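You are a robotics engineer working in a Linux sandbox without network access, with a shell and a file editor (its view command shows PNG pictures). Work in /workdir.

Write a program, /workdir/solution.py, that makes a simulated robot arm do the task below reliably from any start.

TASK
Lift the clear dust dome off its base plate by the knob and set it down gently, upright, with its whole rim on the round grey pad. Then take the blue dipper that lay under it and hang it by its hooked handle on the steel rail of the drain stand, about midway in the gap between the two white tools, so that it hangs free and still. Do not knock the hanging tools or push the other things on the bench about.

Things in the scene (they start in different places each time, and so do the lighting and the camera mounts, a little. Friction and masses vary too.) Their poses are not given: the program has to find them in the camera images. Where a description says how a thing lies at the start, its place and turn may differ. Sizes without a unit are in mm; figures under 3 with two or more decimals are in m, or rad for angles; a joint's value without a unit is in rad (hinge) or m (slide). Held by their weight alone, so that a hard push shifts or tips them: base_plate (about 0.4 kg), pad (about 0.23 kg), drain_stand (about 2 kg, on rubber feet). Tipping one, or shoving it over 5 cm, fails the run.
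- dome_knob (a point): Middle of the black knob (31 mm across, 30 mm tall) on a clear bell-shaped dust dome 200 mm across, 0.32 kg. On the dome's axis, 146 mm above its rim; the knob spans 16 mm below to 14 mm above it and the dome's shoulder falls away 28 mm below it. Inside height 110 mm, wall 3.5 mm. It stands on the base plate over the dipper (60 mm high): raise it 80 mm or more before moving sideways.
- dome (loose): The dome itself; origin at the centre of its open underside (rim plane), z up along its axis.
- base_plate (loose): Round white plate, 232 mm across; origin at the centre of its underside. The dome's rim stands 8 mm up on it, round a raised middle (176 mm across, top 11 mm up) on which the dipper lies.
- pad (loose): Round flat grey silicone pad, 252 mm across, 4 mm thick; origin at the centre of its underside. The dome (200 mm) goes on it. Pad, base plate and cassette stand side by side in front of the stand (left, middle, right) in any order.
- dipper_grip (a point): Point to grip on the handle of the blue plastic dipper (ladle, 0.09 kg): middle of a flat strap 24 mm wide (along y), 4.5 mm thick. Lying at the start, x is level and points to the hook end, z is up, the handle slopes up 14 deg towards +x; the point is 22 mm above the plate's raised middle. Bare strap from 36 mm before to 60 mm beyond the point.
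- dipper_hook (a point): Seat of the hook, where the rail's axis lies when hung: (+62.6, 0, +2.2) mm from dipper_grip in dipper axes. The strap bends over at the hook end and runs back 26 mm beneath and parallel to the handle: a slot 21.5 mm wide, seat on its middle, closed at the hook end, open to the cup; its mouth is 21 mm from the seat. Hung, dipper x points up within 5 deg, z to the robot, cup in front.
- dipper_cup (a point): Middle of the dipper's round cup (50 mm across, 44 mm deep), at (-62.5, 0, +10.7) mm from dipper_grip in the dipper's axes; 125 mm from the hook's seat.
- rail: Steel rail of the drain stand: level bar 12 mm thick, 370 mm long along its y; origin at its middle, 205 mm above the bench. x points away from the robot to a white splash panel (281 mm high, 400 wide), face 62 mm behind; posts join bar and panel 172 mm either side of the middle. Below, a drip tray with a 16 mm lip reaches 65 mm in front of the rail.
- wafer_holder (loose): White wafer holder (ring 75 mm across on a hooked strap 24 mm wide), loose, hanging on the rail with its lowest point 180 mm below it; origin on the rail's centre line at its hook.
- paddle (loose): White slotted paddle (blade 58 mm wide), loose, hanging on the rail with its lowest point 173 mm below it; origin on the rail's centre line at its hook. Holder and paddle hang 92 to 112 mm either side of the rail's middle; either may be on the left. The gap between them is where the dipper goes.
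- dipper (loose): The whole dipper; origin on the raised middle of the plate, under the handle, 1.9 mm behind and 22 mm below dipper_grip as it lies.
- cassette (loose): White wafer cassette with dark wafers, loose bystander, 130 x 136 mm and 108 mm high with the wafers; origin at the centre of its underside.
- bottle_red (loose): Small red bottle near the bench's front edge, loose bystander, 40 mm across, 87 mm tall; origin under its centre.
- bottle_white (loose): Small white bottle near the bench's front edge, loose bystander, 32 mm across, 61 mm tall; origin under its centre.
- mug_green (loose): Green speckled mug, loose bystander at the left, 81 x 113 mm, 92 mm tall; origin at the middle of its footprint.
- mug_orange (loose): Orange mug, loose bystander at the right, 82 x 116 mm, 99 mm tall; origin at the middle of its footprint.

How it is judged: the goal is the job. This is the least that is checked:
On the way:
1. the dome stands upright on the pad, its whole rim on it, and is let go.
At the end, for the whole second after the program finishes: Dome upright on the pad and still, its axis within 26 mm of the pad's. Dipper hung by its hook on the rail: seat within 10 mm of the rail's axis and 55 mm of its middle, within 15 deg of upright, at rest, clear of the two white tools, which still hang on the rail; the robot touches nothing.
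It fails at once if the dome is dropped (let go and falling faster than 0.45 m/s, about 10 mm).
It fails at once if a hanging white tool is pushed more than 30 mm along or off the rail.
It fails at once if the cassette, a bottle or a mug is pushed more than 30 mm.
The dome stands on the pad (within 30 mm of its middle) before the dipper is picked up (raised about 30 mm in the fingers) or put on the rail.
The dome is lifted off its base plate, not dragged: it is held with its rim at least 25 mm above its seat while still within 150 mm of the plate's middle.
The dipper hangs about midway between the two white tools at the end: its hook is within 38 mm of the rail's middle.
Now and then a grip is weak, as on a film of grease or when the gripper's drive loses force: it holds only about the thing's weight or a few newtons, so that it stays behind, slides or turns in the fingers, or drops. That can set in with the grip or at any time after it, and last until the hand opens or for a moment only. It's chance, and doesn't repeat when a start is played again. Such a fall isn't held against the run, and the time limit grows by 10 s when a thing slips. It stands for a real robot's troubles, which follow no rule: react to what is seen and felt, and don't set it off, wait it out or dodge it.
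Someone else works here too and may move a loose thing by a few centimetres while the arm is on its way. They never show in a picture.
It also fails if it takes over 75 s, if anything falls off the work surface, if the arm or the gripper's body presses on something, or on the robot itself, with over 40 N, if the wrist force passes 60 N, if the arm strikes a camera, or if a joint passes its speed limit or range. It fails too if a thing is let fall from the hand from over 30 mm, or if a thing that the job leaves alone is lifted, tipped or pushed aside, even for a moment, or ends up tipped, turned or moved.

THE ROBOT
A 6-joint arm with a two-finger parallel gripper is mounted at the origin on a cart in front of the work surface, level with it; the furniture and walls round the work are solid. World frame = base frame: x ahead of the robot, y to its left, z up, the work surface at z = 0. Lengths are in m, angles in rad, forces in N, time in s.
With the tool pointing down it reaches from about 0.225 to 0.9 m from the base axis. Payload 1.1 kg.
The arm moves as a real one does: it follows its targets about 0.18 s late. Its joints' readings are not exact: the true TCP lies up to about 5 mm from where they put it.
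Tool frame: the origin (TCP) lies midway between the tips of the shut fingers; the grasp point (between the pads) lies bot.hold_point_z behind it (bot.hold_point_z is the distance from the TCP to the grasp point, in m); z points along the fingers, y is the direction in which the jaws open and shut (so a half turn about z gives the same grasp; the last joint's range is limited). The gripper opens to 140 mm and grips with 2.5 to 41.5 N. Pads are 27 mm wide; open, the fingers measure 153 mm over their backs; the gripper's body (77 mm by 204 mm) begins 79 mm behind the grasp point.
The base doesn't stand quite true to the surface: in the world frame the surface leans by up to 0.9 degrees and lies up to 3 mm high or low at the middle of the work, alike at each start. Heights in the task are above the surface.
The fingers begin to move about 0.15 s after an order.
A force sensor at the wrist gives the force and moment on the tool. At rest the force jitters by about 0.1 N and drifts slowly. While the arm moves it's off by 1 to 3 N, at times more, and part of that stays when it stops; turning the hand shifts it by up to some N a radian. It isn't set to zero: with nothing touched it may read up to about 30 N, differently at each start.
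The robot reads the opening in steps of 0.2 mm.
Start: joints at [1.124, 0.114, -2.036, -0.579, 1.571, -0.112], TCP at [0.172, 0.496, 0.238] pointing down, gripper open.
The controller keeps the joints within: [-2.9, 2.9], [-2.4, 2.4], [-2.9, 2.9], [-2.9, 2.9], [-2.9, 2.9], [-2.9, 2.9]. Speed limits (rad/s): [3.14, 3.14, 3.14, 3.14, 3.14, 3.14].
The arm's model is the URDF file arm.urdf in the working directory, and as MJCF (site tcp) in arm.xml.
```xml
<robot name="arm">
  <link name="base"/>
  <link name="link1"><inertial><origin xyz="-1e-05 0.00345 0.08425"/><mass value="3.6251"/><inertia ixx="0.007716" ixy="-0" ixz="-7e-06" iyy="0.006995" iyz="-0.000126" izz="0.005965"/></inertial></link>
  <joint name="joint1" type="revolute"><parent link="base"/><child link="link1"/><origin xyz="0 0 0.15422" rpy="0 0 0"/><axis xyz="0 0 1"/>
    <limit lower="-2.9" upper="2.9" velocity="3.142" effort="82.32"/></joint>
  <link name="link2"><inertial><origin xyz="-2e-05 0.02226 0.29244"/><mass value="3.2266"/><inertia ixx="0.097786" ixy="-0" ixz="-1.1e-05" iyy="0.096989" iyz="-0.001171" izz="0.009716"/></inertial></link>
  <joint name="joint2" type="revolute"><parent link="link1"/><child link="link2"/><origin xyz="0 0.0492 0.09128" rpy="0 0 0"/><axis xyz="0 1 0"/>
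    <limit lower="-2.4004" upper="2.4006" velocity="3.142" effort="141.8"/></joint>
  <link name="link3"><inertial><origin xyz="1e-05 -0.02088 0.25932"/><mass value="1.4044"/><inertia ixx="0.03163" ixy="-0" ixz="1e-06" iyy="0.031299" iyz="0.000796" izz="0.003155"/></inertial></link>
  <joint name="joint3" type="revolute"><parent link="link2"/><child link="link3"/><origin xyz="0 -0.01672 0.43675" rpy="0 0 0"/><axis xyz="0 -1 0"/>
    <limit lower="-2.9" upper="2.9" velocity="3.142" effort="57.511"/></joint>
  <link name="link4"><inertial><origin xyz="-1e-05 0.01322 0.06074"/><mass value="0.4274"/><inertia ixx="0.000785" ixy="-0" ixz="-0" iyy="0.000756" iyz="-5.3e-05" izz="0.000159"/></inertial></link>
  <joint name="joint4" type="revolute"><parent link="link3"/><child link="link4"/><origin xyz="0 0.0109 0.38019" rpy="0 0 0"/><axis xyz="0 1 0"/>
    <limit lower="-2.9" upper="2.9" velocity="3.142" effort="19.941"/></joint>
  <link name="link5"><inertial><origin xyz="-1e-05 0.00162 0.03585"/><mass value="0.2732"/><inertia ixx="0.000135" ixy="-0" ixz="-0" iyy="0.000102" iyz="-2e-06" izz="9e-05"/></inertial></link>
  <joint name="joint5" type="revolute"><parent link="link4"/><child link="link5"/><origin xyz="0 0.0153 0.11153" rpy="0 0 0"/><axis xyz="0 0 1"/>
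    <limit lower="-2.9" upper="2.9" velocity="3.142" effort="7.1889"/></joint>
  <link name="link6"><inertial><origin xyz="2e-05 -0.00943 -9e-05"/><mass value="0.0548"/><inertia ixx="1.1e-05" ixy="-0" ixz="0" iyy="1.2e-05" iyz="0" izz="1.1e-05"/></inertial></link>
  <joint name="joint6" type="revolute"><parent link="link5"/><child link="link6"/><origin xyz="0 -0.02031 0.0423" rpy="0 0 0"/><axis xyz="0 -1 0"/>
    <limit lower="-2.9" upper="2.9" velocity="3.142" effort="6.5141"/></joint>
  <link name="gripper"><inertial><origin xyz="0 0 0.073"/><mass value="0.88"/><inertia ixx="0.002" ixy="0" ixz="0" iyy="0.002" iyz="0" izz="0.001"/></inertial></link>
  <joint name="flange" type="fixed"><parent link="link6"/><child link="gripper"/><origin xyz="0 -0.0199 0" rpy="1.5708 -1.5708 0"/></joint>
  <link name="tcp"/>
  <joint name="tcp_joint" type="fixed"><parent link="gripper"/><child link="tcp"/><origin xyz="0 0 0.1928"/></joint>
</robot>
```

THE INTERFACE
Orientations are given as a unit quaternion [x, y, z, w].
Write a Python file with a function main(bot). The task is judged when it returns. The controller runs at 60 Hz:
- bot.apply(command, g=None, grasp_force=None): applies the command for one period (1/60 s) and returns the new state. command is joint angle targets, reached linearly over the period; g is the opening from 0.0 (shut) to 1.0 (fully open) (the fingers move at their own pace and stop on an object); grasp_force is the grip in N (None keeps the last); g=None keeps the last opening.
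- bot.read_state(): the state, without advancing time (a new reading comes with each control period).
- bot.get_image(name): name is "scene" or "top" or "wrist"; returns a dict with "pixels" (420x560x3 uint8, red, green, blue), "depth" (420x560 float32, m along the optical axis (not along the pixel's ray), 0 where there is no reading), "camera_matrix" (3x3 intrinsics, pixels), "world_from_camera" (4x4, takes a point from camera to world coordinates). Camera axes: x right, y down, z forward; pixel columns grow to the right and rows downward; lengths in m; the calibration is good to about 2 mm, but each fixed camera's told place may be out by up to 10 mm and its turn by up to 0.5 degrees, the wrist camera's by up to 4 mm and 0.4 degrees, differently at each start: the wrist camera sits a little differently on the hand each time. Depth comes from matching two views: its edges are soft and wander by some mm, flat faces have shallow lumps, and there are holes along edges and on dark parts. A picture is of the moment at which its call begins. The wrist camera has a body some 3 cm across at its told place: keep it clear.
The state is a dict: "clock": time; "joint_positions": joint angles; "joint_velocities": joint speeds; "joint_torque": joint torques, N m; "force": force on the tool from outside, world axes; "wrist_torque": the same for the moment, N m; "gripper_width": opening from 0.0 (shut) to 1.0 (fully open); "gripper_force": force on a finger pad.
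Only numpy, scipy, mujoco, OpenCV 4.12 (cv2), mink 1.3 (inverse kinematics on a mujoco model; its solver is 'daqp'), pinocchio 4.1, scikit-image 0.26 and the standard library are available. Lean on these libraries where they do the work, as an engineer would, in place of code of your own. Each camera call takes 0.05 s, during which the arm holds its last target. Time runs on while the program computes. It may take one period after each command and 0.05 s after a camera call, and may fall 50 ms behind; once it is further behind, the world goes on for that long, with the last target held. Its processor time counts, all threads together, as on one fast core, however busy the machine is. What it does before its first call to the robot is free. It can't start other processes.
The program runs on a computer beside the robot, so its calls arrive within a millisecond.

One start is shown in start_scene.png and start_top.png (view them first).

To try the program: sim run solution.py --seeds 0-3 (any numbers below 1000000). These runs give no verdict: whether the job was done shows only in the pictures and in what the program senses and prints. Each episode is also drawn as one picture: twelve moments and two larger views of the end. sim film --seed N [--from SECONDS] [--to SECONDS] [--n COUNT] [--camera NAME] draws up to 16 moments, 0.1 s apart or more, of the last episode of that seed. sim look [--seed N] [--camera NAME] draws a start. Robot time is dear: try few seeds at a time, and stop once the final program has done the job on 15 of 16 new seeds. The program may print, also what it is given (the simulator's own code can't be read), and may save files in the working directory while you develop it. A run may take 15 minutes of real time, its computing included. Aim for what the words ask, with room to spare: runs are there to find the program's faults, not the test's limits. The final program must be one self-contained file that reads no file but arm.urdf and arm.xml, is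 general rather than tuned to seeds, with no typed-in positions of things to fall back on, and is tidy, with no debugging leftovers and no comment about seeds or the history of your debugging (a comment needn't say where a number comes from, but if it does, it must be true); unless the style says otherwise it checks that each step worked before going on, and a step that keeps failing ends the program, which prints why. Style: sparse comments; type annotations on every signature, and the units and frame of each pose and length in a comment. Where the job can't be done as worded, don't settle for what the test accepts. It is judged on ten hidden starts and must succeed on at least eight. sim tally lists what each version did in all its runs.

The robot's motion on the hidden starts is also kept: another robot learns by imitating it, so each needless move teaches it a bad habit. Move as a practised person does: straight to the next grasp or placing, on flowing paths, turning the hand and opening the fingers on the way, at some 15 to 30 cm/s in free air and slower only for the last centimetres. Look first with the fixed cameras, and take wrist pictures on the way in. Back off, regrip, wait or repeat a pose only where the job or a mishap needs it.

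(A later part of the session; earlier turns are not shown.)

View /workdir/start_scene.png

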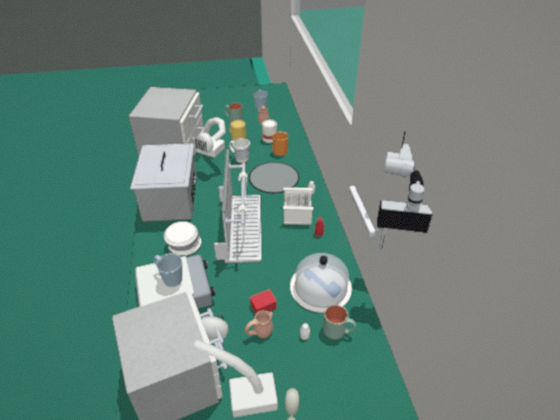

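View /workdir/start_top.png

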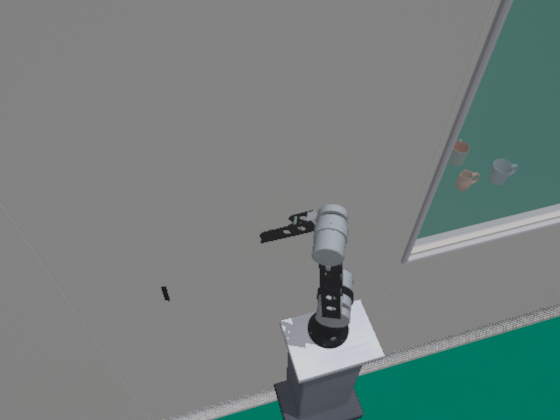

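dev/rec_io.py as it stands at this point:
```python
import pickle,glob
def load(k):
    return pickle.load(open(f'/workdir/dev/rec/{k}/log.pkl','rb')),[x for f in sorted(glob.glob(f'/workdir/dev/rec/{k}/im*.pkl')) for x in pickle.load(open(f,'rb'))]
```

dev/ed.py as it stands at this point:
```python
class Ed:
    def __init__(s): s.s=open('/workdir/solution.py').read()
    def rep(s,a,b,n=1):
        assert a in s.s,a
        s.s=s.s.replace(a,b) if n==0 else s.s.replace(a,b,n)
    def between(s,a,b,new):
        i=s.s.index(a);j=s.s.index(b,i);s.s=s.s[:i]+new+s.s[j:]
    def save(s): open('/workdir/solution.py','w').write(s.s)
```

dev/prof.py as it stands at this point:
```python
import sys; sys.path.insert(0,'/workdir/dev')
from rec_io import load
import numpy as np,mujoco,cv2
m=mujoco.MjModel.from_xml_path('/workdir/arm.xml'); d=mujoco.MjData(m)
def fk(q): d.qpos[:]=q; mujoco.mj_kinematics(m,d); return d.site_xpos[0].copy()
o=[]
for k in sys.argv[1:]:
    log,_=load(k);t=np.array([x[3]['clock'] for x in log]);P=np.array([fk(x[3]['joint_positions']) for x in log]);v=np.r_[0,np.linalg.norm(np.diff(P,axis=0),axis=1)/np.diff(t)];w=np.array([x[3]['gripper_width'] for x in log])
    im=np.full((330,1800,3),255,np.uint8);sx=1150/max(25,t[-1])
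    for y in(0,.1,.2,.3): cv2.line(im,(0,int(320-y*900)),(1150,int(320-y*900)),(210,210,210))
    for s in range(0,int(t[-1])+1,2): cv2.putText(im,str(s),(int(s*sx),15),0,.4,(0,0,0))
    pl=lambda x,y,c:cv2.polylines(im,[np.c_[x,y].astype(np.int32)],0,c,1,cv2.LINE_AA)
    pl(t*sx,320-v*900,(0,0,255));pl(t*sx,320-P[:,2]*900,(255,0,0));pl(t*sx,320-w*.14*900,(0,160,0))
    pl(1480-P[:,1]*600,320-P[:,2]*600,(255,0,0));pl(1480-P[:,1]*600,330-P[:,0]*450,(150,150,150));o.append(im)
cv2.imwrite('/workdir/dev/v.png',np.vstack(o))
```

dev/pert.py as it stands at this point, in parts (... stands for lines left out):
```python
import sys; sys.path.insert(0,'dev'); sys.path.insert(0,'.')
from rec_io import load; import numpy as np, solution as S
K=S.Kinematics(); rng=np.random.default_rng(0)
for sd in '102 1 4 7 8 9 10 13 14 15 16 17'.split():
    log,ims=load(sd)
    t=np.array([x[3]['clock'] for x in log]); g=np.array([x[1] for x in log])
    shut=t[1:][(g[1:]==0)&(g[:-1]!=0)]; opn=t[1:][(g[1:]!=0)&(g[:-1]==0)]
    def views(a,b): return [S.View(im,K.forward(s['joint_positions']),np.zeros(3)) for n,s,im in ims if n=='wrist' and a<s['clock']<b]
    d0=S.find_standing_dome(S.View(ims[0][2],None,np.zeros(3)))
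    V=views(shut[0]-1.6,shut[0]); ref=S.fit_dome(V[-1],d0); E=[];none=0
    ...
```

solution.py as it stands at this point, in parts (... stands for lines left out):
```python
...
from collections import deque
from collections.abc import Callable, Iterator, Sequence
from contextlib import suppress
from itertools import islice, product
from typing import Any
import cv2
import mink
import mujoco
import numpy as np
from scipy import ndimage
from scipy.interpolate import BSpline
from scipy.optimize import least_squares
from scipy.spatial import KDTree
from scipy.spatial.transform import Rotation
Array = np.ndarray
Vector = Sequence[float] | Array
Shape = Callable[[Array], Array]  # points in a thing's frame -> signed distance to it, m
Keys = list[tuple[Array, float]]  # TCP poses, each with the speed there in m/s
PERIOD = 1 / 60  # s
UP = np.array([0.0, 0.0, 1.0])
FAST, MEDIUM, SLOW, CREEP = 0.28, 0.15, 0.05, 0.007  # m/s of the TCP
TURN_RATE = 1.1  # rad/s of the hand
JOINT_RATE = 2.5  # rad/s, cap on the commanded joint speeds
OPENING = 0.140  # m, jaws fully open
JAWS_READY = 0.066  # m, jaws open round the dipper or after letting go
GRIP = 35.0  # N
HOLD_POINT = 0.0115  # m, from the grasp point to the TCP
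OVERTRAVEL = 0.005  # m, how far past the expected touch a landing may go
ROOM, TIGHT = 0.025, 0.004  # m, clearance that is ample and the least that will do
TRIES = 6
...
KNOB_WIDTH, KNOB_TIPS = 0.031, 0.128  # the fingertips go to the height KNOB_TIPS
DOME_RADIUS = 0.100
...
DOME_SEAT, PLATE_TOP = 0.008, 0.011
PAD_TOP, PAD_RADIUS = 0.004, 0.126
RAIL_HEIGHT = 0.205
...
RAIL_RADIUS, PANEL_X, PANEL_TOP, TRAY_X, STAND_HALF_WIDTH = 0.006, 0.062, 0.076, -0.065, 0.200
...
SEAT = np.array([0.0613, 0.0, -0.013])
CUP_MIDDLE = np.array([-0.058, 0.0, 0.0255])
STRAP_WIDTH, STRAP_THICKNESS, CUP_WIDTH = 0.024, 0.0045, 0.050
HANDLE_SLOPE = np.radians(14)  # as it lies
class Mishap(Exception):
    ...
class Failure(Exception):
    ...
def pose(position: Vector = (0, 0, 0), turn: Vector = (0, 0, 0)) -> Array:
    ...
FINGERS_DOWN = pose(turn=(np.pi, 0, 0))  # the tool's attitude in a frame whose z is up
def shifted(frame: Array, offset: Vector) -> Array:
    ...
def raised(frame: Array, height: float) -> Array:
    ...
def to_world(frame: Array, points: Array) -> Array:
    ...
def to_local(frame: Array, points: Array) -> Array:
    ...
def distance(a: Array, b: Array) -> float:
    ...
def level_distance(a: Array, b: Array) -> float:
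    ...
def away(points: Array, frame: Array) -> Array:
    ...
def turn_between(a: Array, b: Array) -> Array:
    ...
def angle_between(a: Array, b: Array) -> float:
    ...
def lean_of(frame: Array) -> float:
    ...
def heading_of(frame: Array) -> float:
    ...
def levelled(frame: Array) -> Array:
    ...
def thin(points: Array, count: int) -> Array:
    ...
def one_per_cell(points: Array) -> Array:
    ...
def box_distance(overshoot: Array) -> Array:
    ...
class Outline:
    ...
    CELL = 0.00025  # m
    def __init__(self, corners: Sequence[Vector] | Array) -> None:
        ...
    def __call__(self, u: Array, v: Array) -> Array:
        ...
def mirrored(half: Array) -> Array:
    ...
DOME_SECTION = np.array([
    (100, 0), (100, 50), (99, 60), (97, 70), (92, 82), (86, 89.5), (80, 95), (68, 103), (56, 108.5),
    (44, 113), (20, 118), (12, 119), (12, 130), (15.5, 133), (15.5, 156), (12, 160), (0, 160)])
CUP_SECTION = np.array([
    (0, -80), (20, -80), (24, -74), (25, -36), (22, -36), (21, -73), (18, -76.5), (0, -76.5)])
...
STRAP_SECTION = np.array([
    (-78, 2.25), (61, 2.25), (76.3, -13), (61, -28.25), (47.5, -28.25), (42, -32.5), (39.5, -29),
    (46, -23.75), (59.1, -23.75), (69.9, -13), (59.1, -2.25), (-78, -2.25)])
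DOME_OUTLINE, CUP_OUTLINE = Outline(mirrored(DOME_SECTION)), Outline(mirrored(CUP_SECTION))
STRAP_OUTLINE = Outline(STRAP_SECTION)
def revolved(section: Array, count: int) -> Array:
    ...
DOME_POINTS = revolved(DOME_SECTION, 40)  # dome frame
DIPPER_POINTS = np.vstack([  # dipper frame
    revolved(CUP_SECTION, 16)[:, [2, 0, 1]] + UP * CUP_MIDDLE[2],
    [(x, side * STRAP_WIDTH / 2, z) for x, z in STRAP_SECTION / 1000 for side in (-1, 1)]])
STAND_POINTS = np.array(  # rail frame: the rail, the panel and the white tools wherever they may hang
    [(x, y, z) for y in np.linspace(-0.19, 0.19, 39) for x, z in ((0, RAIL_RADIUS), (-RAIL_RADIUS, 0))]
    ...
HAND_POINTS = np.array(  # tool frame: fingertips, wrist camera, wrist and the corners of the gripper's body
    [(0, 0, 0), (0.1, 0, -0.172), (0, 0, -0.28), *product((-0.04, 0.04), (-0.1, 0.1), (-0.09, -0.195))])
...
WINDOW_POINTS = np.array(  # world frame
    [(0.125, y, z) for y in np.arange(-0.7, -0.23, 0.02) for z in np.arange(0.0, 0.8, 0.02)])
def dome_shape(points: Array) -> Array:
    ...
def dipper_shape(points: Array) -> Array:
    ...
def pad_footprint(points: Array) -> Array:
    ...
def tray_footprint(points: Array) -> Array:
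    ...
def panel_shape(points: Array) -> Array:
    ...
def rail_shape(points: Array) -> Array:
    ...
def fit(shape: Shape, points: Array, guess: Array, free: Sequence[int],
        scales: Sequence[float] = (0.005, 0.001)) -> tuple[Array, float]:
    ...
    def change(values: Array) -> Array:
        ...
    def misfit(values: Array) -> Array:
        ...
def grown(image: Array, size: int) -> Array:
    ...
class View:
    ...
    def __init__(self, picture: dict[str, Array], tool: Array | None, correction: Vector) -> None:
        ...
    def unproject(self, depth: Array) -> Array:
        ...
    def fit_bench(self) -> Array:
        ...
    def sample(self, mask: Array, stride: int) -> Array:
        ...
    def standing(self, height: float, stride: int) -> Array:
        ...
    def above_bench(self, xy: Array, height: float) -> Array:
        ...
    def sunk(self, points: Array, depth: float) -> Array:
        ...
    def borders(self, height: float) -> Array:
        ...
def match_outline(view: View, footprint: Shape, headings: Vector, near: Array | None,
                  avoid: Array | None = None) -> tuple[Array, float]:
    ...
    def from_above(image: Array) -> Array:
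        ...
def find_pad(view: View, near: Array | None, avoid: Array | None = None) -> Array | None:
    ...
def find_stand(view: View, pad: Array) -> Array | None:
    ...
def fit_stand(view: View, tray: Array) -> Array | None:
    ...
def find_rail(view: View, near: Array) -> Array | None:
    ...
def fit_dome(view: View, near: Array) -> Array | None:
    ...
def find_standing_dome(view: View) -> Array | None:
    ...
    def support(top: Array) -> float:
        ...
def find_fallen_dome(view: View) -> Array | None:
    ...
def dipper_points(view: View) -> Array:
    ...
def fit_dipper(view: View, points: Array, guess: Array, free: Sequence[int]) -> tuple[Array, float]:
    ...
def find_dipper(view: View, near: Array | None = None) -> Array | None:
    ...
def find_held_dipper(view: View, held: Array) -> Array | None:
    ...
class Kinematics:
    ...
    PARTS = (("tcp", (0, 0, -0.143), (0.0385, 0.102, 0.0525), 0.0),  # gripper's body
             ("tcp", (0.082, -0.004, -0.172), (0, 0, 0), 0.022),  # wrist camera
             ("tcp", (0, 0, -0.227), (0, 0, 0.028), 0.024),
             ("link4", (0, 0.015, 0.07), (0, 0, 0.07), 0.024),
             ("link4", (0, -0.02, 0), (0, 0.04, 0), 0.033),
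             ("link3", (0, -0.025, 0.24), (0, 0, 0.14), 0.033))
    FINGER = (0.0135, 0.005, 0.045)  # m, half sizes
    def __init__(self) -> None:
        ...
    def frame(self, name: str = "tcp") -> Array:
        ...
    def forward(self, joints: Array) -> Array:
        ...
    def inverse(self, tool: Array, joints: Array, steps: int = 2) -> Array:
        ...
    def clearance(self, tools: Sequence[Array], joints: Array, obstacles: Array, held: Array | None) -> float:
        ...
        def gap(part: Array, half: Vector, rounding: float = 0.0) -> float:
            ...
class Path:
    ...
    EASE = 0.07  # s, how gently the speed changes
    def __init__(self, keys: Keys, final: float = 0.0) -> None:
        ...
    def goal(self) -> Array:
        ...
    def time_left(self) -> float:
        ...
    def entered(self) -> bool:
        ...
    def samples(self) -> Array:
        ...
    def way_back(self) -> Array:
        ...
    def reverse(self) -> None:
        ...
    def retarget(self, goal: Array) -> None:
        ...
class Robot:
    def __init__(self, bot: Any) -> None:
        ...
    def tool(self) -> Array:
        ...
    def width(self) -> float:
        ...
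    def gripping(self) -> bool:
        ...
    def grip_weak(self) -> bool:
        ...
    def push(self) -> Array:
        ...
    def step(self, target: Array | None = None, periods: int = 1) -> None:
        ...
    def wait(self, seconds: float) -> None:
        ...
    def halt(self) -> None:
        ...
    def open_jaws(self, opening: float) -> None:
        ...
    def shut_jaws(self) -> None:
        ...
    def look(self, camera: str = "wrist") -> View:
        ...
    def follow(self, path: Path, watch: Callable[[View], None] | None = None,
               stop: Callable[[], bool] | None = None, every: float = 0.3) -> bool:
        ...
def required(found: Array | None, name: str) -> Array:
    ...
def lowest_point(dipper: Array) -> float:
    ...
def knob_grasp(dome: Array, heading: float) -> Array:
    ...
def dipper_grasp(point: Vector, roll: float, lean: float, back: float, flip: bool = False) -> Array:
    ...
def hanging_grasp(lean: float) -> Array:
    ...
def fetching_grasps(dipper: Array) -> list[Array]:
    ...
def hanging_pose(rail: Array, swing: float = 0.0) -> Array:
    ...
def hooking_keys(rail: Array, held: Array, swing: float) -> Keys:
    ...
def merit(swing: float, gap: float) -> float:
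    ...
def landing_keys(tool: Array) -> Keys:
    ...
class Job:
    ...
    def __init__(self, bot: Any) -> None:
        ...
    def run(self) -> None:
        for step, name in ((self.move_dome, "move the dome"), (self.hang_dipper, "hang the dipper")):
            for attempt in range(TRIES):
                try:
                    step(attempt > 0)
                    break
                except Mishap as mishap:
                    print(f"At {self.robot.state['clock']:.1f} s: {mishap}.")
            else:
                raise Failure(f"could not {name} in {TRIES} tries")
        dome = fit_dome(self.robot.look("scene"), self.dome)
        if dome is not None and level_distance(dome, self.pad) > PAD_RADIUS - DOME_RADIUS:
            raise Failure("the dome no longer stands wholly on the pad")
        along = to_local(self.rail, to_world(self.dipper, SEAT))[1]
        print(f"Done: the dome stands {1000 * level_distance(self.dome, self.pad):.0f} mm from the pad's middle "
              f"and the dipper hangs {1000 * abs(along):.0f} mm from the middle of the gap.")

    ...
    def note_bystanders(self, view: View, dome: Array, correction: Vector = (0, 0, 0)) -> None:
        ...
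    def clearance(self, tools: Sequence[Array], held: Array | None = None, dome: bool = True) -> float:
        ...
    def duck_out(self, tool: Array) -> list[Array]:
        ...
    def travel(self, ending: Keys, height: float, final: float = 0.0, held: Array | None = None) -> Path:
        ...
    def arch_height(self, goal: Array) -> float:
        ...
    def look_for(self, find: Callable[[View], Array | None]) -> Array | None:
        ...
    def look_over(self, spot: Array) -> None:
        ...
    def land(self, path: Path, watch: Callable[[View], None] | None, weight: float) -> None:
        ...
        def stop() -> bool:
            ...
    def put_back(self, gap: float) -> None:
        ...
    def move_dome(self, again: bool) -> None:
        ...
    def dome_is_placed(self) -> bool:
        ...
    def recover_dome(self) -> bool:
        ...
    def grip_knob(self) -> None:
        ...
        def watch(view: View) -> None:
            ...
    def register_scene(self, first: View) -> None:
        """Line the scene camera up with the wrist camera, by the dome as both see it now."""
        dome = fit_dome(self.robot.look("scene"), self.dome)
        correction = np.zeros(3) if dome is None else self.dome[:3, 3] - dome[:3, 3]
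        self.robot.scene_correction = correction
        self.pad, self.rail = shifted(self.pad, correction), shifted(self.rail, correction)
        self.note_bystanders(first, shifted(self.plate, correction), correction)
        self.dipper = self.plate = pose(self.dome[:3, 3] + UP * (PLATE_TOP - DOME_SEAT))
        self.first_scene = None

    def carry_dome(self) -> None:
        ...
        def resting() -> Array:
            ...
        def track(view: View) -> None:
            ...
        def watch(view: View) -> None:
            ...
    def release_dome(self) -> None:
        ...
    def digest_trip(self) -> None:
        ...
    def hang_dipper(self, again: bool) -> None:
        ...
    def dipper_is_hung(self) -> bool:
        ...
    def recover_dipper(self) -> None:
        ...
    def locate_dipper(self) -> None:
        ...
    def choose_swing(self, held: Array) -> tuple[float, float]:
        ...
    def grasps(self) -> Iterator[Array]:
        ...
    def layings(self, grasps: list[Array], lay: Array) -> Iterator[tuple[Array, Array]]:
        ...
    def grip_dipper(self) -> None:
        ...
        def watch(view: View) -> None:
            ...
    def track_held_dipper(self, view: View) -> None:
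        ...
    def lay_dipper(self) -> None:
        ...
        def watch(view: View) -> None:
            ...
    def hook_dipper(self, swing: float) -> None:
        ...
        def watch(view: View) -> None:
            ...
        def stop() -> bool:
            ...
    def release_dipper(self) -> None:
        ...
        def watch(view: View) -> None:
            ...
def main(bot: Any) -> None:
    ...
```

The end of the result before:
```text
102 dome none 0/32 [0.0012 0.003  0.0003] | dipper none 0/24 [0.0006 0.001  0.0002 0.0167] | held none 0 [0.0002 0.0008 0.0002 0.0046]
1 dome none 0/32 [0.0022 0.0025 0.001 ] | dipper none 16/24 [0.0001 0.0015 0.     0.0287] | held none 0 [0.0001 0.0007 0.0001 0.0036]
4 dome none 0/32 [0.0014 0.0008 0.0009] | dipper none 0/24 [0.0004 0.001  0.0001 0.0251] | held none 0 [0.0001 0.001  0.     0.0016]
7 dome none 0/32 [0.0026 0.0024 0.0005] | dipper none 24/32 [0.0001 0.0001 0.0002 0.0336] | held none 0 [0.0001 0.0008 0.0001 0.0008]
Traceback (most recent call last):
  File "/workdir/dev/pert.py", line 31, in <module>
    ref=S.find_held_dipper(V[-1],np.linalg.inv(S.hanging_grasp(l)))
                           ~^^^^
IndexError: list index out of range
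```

```bash
cd /workdir && export OMP_NUM_THREADS=1 OPENBLAS_NUM_THREADS=1; sed -i "s/'102 1 4 7 8 9 10 13 14 15 16 17'/'9 10 13 14 15 16 17'/" dev/pert.py; python dev/pert.py; python - <<'P'
import sys; sys.path.insert(0,'dev'); sys.path.insert(0,'.')
from rec_io import load; import numpy as np
for sd in '1','7':
    log,ims=load(sd)
    t=np.array([x[3]['clock'] for x in log]); g=np.array([x[1] for x in log])
    shut=t[1:][(g[1:]==0)&(g[:-1]!=0)]; print(sd,shut,[round(log[np.searchsorted(t,s+.45)][3]['gripper_width']*140,1) for s in shut])
P
```

```text
9 dome none 0/32 [0.0013 0.0024 0.0003] | dipper none 0/24 [0.0003 0.0018 0.0006 0.0345] | held none 0 [0.     0.0003 0.0001 0.0006]
10 dome none 0/32 [0.0042 0.0021 0.0009] | dipper none 0/24 [0.0005 0.0005 0.0001 0.0275] | held none 0 [0.0001 0.0011 0.0002 0.003 ]
13 dome none 0/32 [0.0021 0.0032 0.0005] | dipper none 0/24 [0.     0.0018 0.0003 0.0208] | held none 0 [0.0002 0.0009 0.0002 0.005 ]
14 dome none 0/32 [0.0012 0.0032 0.0009] | dipper none 0/24 [0.0002 0.0022 0.0007 0.0314] | held none 0 [0.0002 0.0006 0.     0.0012]
15 dome none 0/32 [0.0025 0.0015 0.0004] | dipper none 0/24 [0.0008 0.0029 0.0008 0.0578] | held none 0 [0.     0.0008 0.0001 0.0044]
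16 dome none 0/32 [0.0022 0.0025 0.0001] | dipper none 0/24 [0.0003 0.0022 0.0005 0.0323] | held none 0 [0.0002 0.0019 0.0002 0.0026]
17 dome none 0/32 [0.0005 0.0015 0.0002] | dipper none 0/24 [0.0002 0.0005 0.0002 0.0464] | held none 0 [0.0009 0.0015 0.0005 0.0219]
1 [ 2.725   5.1083  8.2417 18.1083] [29.8, 0.5, 29.8, 23.4]
7 [ 3.2833  5.2167  6.95   13.05  ] [29.8, 11.4, 29.8, 23.7]
```

```bash
cd /workdir && awk 'length>120' solution.py; md5sum solution.py && sim run solution.py --seeds 104-107 | tee -a dev/final.txt
```

```text
45d7f6c98ef02a6a8fc32b63a97dba7d  solution.py
seed 104: ran (23.94 s, 0.26 s of it while the program computed)
  peaks (forces smoothed over 0.04 s; joint_speed as a share of its limit): {'wrist_N': 7.49, 'joint_speed': 0.52}
  printed:
    At 11.0 s: the dipper is slipping.
    At 13.3 s: the dipper is slipping.
    Done: the dome stands 1 mm from the pad's middle and the dipper hangs 1 mm from the middle of the gap.
seed 105: ran (20.47 s, 0.1 s of it while the program computed)
  peaks (forces smoothed over 0.04 s; joint_speed as a share of its limit): {'wrist_N': 4.47, 'joint_speed': 0.6}; upsets: ['pad was moved 29 mm at 7.7 s']
  printed:
    Done: the dome stands 1 mm from the pad's middle and the dipper hangs 3 mm from the middle of the gap.
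seed 106: ran (20.57 s, 0.08 s of it while the program computed)
  peaks (forces smoothed over 0.04 s; joint_speed as a share of its limit): {'wrist_N': 5.53, 'joint_speed': 0.39}
  printed:
    Done: the dome stands 0 mm from the pad's middle and the dipper hangs 2 mm from the middle of the gap.
seed 107: ran (18.05 s, 0.07 s of it while the program computed)
  peaks (forces smoothed over 0.04 s; joint_speed as a share of its limit): {'wrist_N': 3.68, 'joint_speed': 0.61}
  printed:
    Done: the dome stands 1 mm from the pad's middle and the dipper hangs 2 mm from the middle of the gap.
seed 104 drawn, picture: /workdir/pics/film_73_104.png
seed 105 drawn, picture: /workdir/pics/film_73_105.png
seed 106 drawn, picture: /workdir/pics/film_73_106.png
seed 107 drawn, picture: /workdir/pics/film_73_107.png
4 run
```

```bash
cd /workdir && cat > dev/ends.py <<'P'
import sys,cv2,glob,numpy as np,os
rows=[]
for s in sys.argv[1:]:
    a=cv2.imread(max(glob.glob(f'pics/film_*_{s}.png'),key=os.path.getmtime))
    first=cv2.resize(a[40:200,60:240],(405,360),interpolation=cv2.INTER_CUBIC)
    last=cv2.resize(a[490:650,960:1140],(405,360),interpolation=cv2.INTER_CUBIC)
    w=cv2.resize(a[675:,:600],(480,360)); cv2.putText(first,s,(5,30),0,1,(0,255,255),2)
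    rows.append(np.hstack([first,last,w]))
cv2.imwrite('dev/v.png',np.vstack(rows))
P
python dev/ends.py 104 105 106 107; sim film --seed 104 --from 9.5 --to 16 --n 16 --camera wrist
```

View /workdir/dev/v.png

```text
picture: /workdir/pics/part_7_104.png
```

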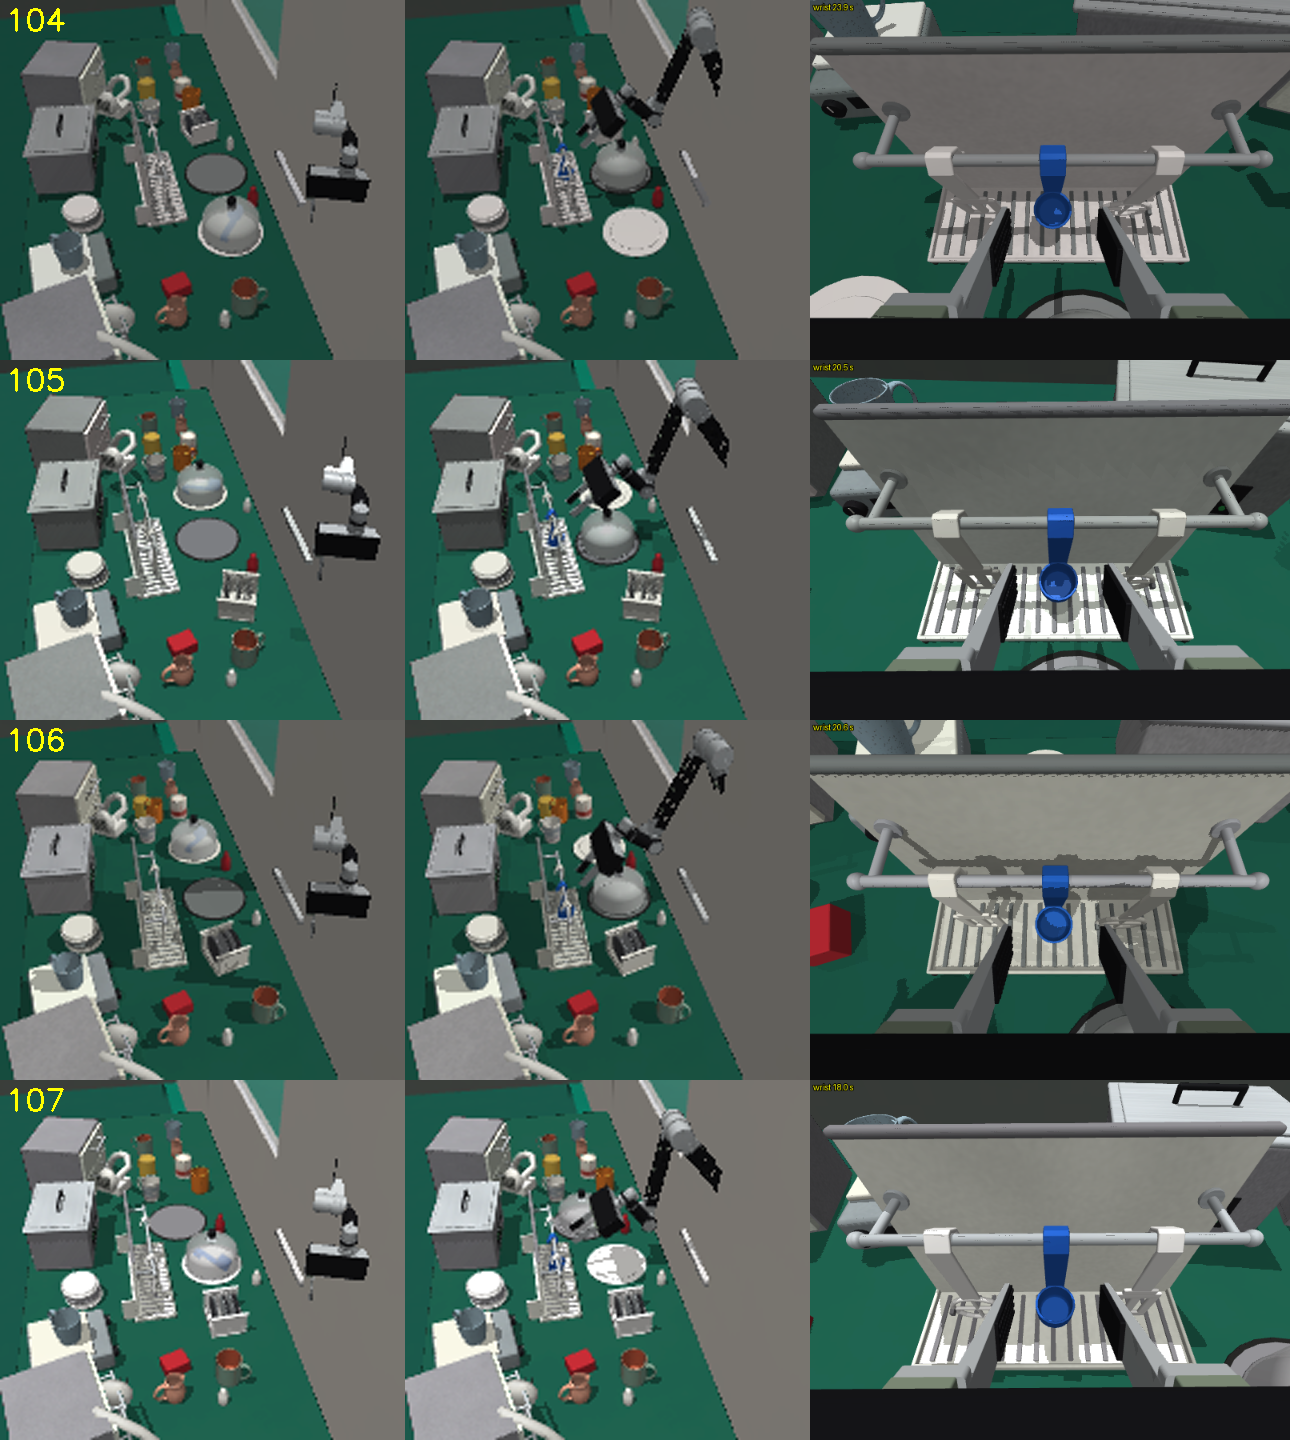

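View /workdir/pics/part_7_104.png

```bash
cd /workdir && sim run solution.py --seeds 108-111 | tee -a dev/final.txt; python dev/ends.py 108 109 110 111
```

View /workdir/dev/v.png

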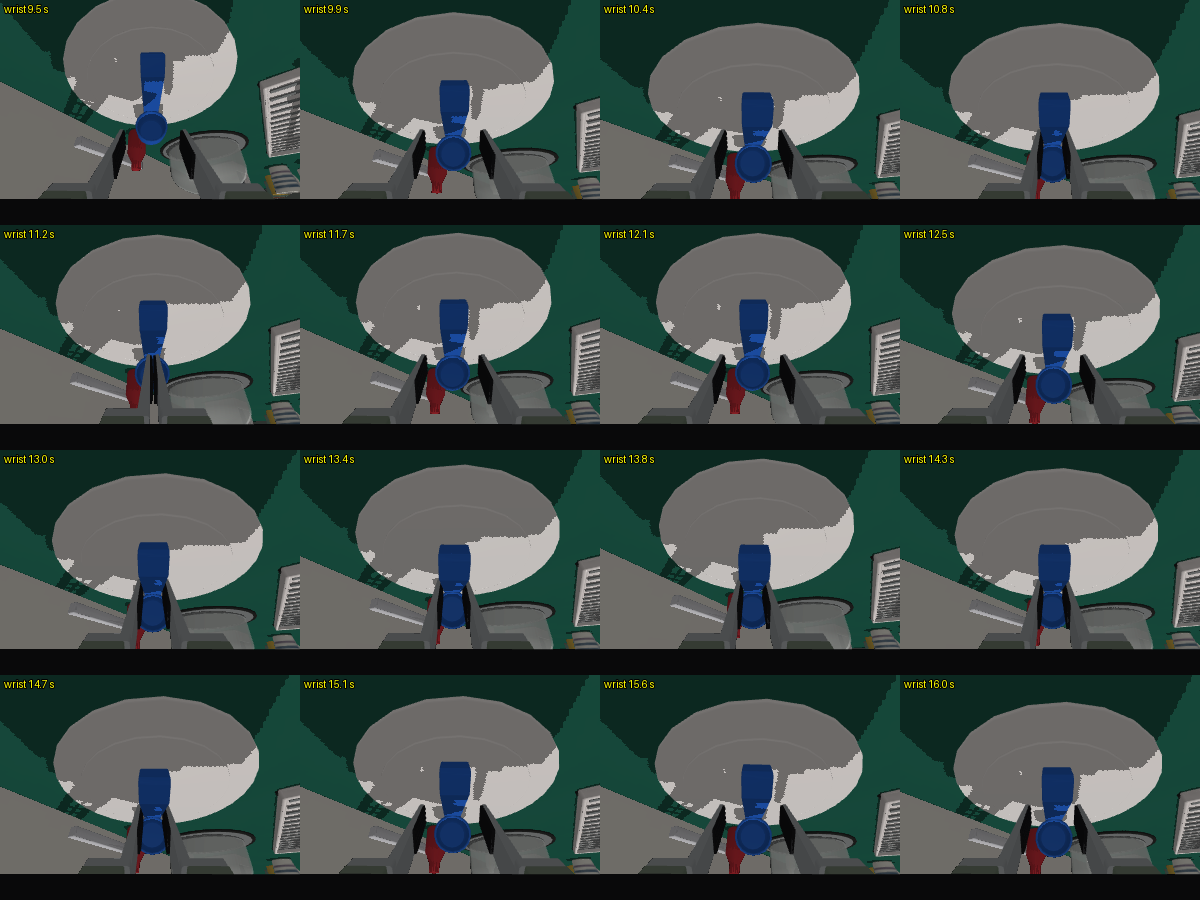

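```text
seed 108: ran (18.25 s, 0.17 s of it while the program computed)
  peaks (forces smoothed over 0.04 s; joint_speed as a share of its limit): {'wrist_N': 6.62, 'joint_speed': 0.51}; upsets: ['pad was moved 27 mm at 5.2 s']
  printed:
    Done: the dome stands 0 mm from the pad's middle and the dipper hangs 0 mm from the middle of the gap.
seed 109: ran (19.4 s, 0.1 s of it while the program computed)
  peaks (forces smoothed over 0.04 s; joint_speed as a share of its limit): {'wrist_N': 5.9, 'joint_speed': 0.59}
  printed:
    Done: the dome stands 1 mm from the pad's middle and the dipper hangs 4 mm from the middle of the gap.
seed 110: ran (18.29 s, 0.07 s of it while the program computed)
  peaks (forces smoothed over 0.04 s; joint_speed as a share of its limit): {'wrist_N': 6.64, 'joint_speed': 0.64}
  printed:
    Stopped: the dome no longer stands wholly on the pad.
seed 111: ran (19.29 s, 0.14 s of it while the program computed)
  peaks (forces smoothed over 0.04 s; joint_speed as a share of its limit): {'wrist_N': 7.02, 'joint_speed': 0.39}
  printed:
    Done: the dome stands 1 mm from the pad's middle and the dipper hangs 2 mm from the middle of the gap.
seed 108 drawn, picture: /workdir/pics/film_77_108.png
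seed 109 drawn, picture: /workdir/pics/film_77_109.png
seed 110 drawn, picture: /workdir/pics/film_77_110.png
seed 111 drawn, picture: /workdir/pics/film_77_111.png
4 run
```

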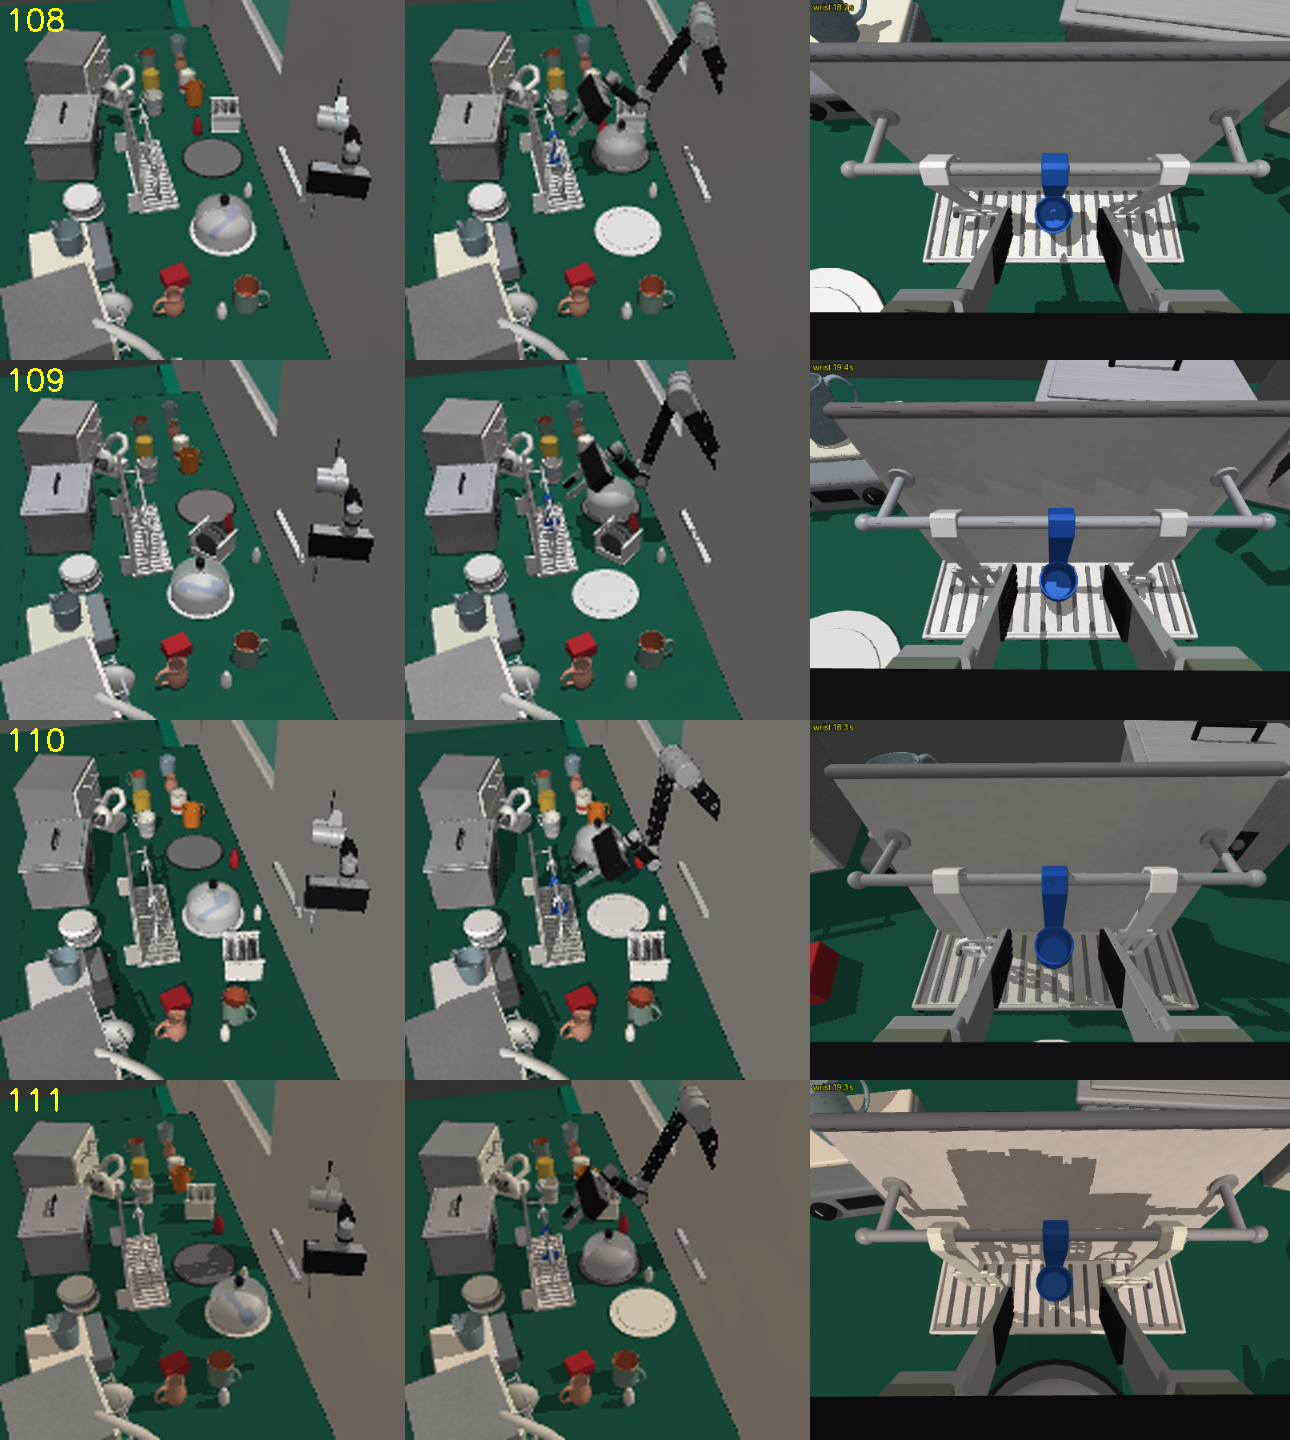

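```bash
cd /workdir && sim film --seed 110 --from 6.5 --to 18.2 --n 12 && python - <<'P'
import cv2,glob,os,numpy as np
a=cv2.imread(max(glob.glob('pics/part_*_110.png'),key=os.path.getmtime))
t=[cv2.resize(a[r*225+60:r*225+140,c*300+110:c*300+200],None,fx=4.5,fy=4.5,interpolation=cv2.INTER_CUBIC) for r in range(3) for c in range(4)]
cv2.imwrite('dev/v.png',np.vstack([np.hstack(t[i:i+4]) for i in (0,4,8)]))
P
```

View /workdir/dev/v.png

```text
picture: /workdir/pics/part_8_110.png
```

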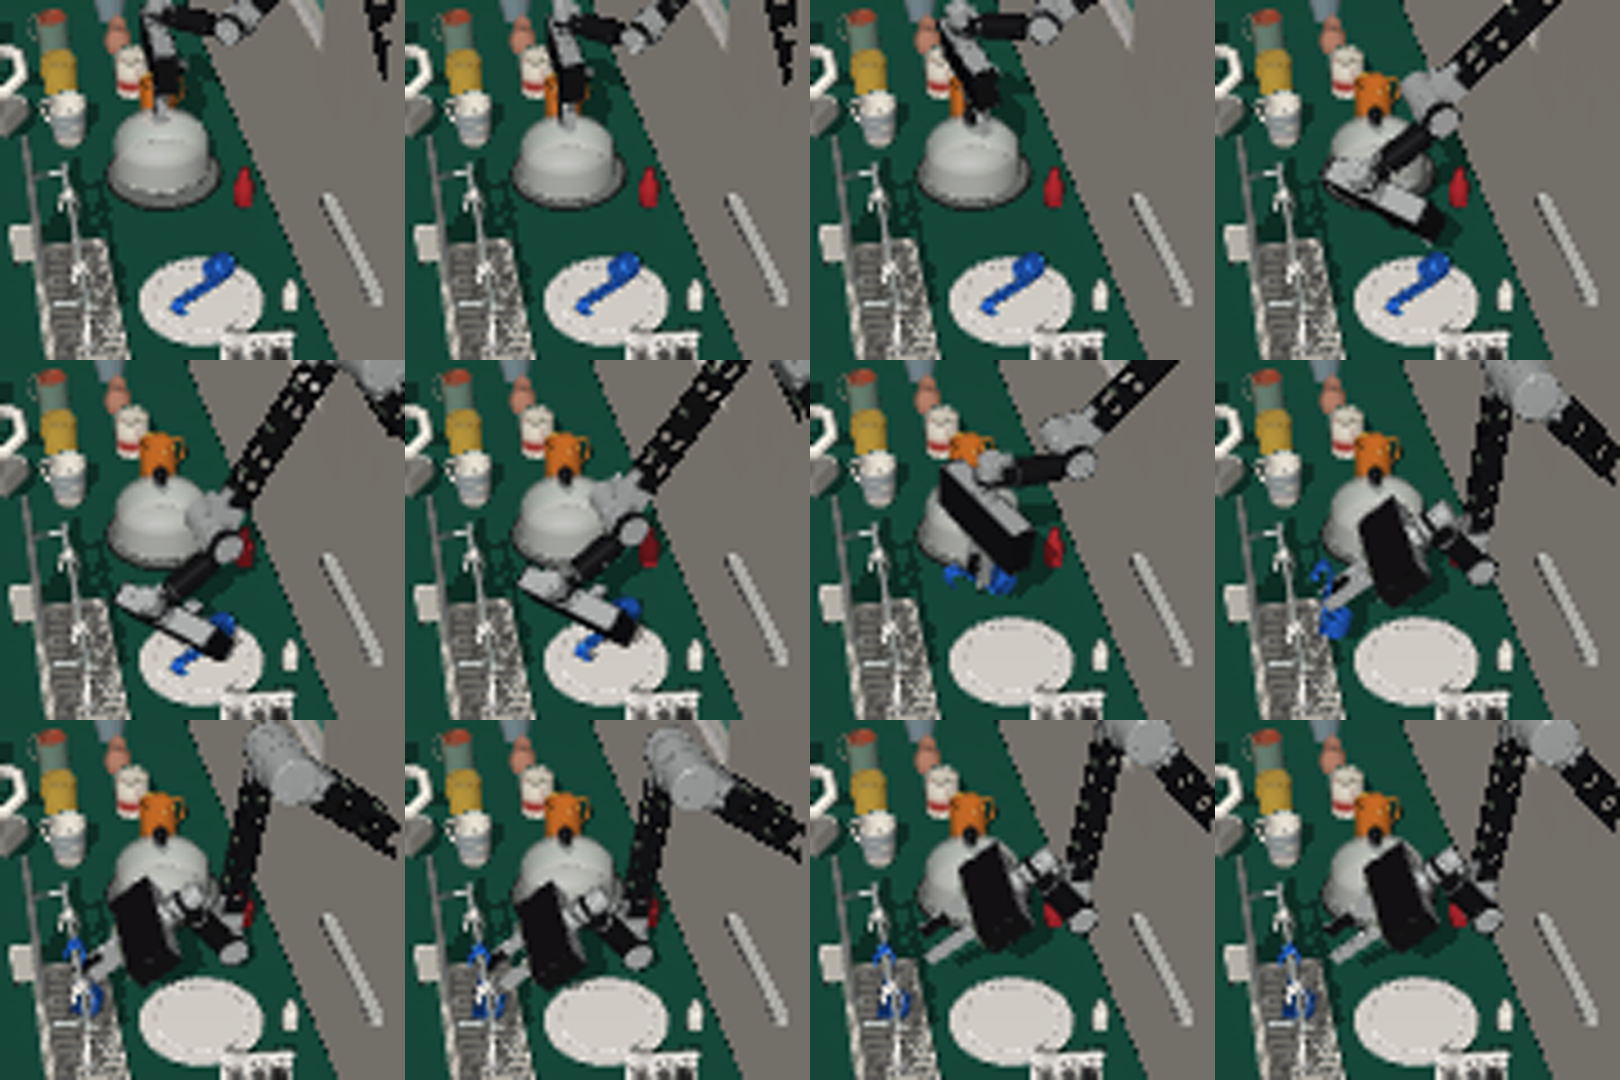

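```bash
cd /workdir && cat > dev/e13.py <<'P'
import sys; sys.path.insert(0,'dev')
from ed import Ed
e=Ed()
e.rep('''        dome = fit_dome(self.robot.look("scene"), self.dome)
        if dome is not None and level_distance(dome, self.pad) > PAD_RADIUS - DOME_RADIUS:
            raise Failure("the dome no longer stands wholly on the pad")
''','')
e.rep('Done: the dome stands {','Done: the dome was set {')
e.save()
P
python dev/e13.py; awk 'length>120' solution.py; export OMP_NUM_THREADS=1 OPENBLAS_NUM_THREADS=1; python dev/prof.py 102; sed -n 885,1010p solution.py
```

View /workdir/dev/v.png

```text

class Job:
    """The two steps of the job, with the world pose of each thing as it was last seen."""

    def __init__(self, bot: Any) -> None:
        self.robot = Robot(bot)
        scene = self.robot.look("scene")
        dome = required(find_standing_dome(scene), "dome")
        self.plate = pose(scene.above_bench(dome[:2, 3], PLATE_TOP))  # middle of its top
        self.dome = raised(self.plate, DOME_SEAT - PLATE_TOP)
        self.pad = required(find_pad(scene, None, self.plate), "pad")  # middle of its top
        self.rail = required(find_stand(scene, self.pad), "drain stand")  # where the dipper is to hang
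        self.dipper = self.plate
        self.dipper_known = False
        self.held = np.eye(4)  # pose in the tool frame of the thing in the hand
        self.lifted_from = self.dome  # pose of that thing before it was lifted
        self.slipping = False  # the grip gave way at once, so the thing is better gripped anew
        self.first_scene: View | None = scene
        self.bystanders = np.empty((0, 3))  # points (m) on the things that stand about
        self.trip: list[View] = []  # wrist pictures from carrying the dome

    def run(self) -> None:
        for step, name in ((self.move_dome, "move the dome"), (self.hang_dipper, "hang the dipper")):
            for attempt in range(TRIES):
                try:
                    step(attempt > 0)
                    break
                except Mishap as mishap:
                    print(f"At {self.robot.state['clock']:.1f} s: {mishap}.")
            else:
                raise Failure(f"could not {name} in {TRIES} tries")
        along = to_local(self.rail, to_world(self.dipper, SEAT))[1]
        print(f"Done: the dome was set {1000 * level_distance(self.dome, self.pad):.0f} mm from the pad's middle "
              f"and the dipper hangs {1000 * abs(along):.0f} mm from the middle of the gap.")

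    # ---- getting about

    def note_bystanders(self, view: View, dome: Array, correction: Vector = (0, 0, 0)) -> None:
        """Remember what stands on the bench in a picture, but for the dome (at a pose) and the stand."""
        points = view.standing(0.03, 4 if view.close else 1) + correction
        front = view.sample(view.low & view.green, 6)[:, 0].min(initial=1.0)
        on_stand = tray_footprint(to_local(self.rail, points)) < 0.03
        on_dome = dome_shape(to_local(dome, points)) < (0.015 if view.close else 0.035)
        on_bench = (points[:, 0] > front) & (points[:, 2] < 0.3)
        if view.close:
            on_bench &= np.linalg.norm(points - view.tool[:3, 3], axis=1) > 0.12
        self.bystanders = one_per_cell(np.vstack([self.bystanders, points[on_bench & ~on_stand & ~on_dome]]))

    def clearance(self, tools: Sequence[Array], held: Array | None = None, dome: bool = True) -> float:
        """Least gap (m) round the arm at TCP poses; held is a carried dipper's pose in the tool frame."""
        obstacles = [self.bystanders, WINDOW_POINTS, to_world(self.rail, STAND_POINTS)]
        obstacles += [to_world(self.dome, DOME_POINTS)] if dome else []
        return self.robot.kinematics.clearance(tools, self.robot.joints, np.vstack(obstacles), held)

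    def duck_out(self, tool: Array) -> list[Array]:
        """The TCP pose, if one is needed, that takes the whole hand out from under the rail."""
        x, y, z = to_local(self.rail, to_world(tool, HAND_POINTS)).T
        under = (np.abs(y) < STAND_HALF_WIDTH + 0.06) & (z < 0.02)
        back = x[under].max(initial=-1) + 0.04  # m
        return [shifted(tool, UP * 0.02 - self.rail[:3, 0] * back)] if back > 0 else []

    def travel(self, ending: Keys, height: float, final: float = 0.0, held: Array | None = None) -> Path:
        """The lowest clear path that arches over a height (m, world z) to some last key poses."""
        start = self.robot.target
        at_knob = distance(start, self.dome @ pose(UP * KNOB_TIPS)) < 0.045
        low = start[2, 3] < 0.1 and height > start[2, 3] + 0.02
        ends = min(self.clearance([start], held), self.clearance([key for key, _ in ending], held))
        enough = np.clip(ends - 0.004, 0.008, ROOM)
        tried = []
        for extra, duck in product((0.0, 0.04, 0.08, 0.13), (False, True)):
            first, last = (self.duck_out(tool) if duck else [] for tool in (raised(start, 0.035), ending[0][0]))
            if duck and not first + last:
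                continue
            keys = [(start, 0.1)]
            if at_knob or low or first:
                keys += [(raised(start, 0.035), MEDIUM)] + [(tool, MEDIUM) for tool in first]
            rise = height + extra - keys[-1][0][2, 3]
            if rise > 0.02 or at_knob:
                keys += [(raised(keys[-1][0], max(rise, 0.03)), FAST)]
            arrival = [(tool, MEDIUM) for tool in last] + ending
            rise = height + extra - arrival[0][0][2, 3]
            if rise > 0.02:
                keys += [(raised(arrival[0][0], rise), FAST)]
            path = Path(keys + arrival, final)
            gap = self.clearance(path.samples()[2:], held)
            tried.append((gap, extra, path))
            if gap >= enough:
                break
        gap, _, path = max(tried, key=lambda item: min(item[0], ROOM) + 3 * min(item[0], 0.012) - 0.15 * item[1])
        if gap < TIGHT:
            raise Mishap("there is no clear way for the arm")
        return path

    def arch_height(self, goal: Array) -> float:
        """World z (m) to pass over on the way to a TCP pose: little for a small correction."""
        start = self.robot.target
        return goal[2, 3] + min(0.16, 2 * level_distance(start, goal) + 0.1 * angle_between(start, goal))

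    def look_for(self, find: Callable[[View], Array | None]) -> Array | None:
        """Pose of a thing in the wrist camera's view, once it has come to rest."""
        last, misses = None, 0
        for _ in range(20):
            found = find(self.robot.look())
            if found is not None and last is not None:
                if distance(found, last) < 0.004 and np.linalg.norm(found[:3, 2] - last[:3, 2]) < 0.06:
                    return found
            misses += found is None
            if misses == 3:
                break
            last = found
            self.robot.wait(0.1)
        return None

    def look_over(self, spot: Array) -> None:
        """Bring the wrist camera over a point (m), looking in under the rail at a far one."""
        pitch = np.clip(2 * (spot[0] - 0.47), 0, 0.45)
        tool = (pose((max(spot[0], 0.4), spot[1], 0.26), UP * heading_of(self.rail))
                @ pose((-0.28 * pitch, 0, 0), (0, -pitch, 0)) @ FINGERS_DOWN)
        self.robot.follow(self.travel([(tool, MEDIUM)], 0.24))
        self.robot.wait(0.1)

    def land(self, path: Path, watch: Callable[[View], None] | None, weight: float) -> None:
        """Follow a path that ends in landing_keys until the hand is relieved of a weight (N)."""
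        robot = self.robot

        def stop() -> bool:
```

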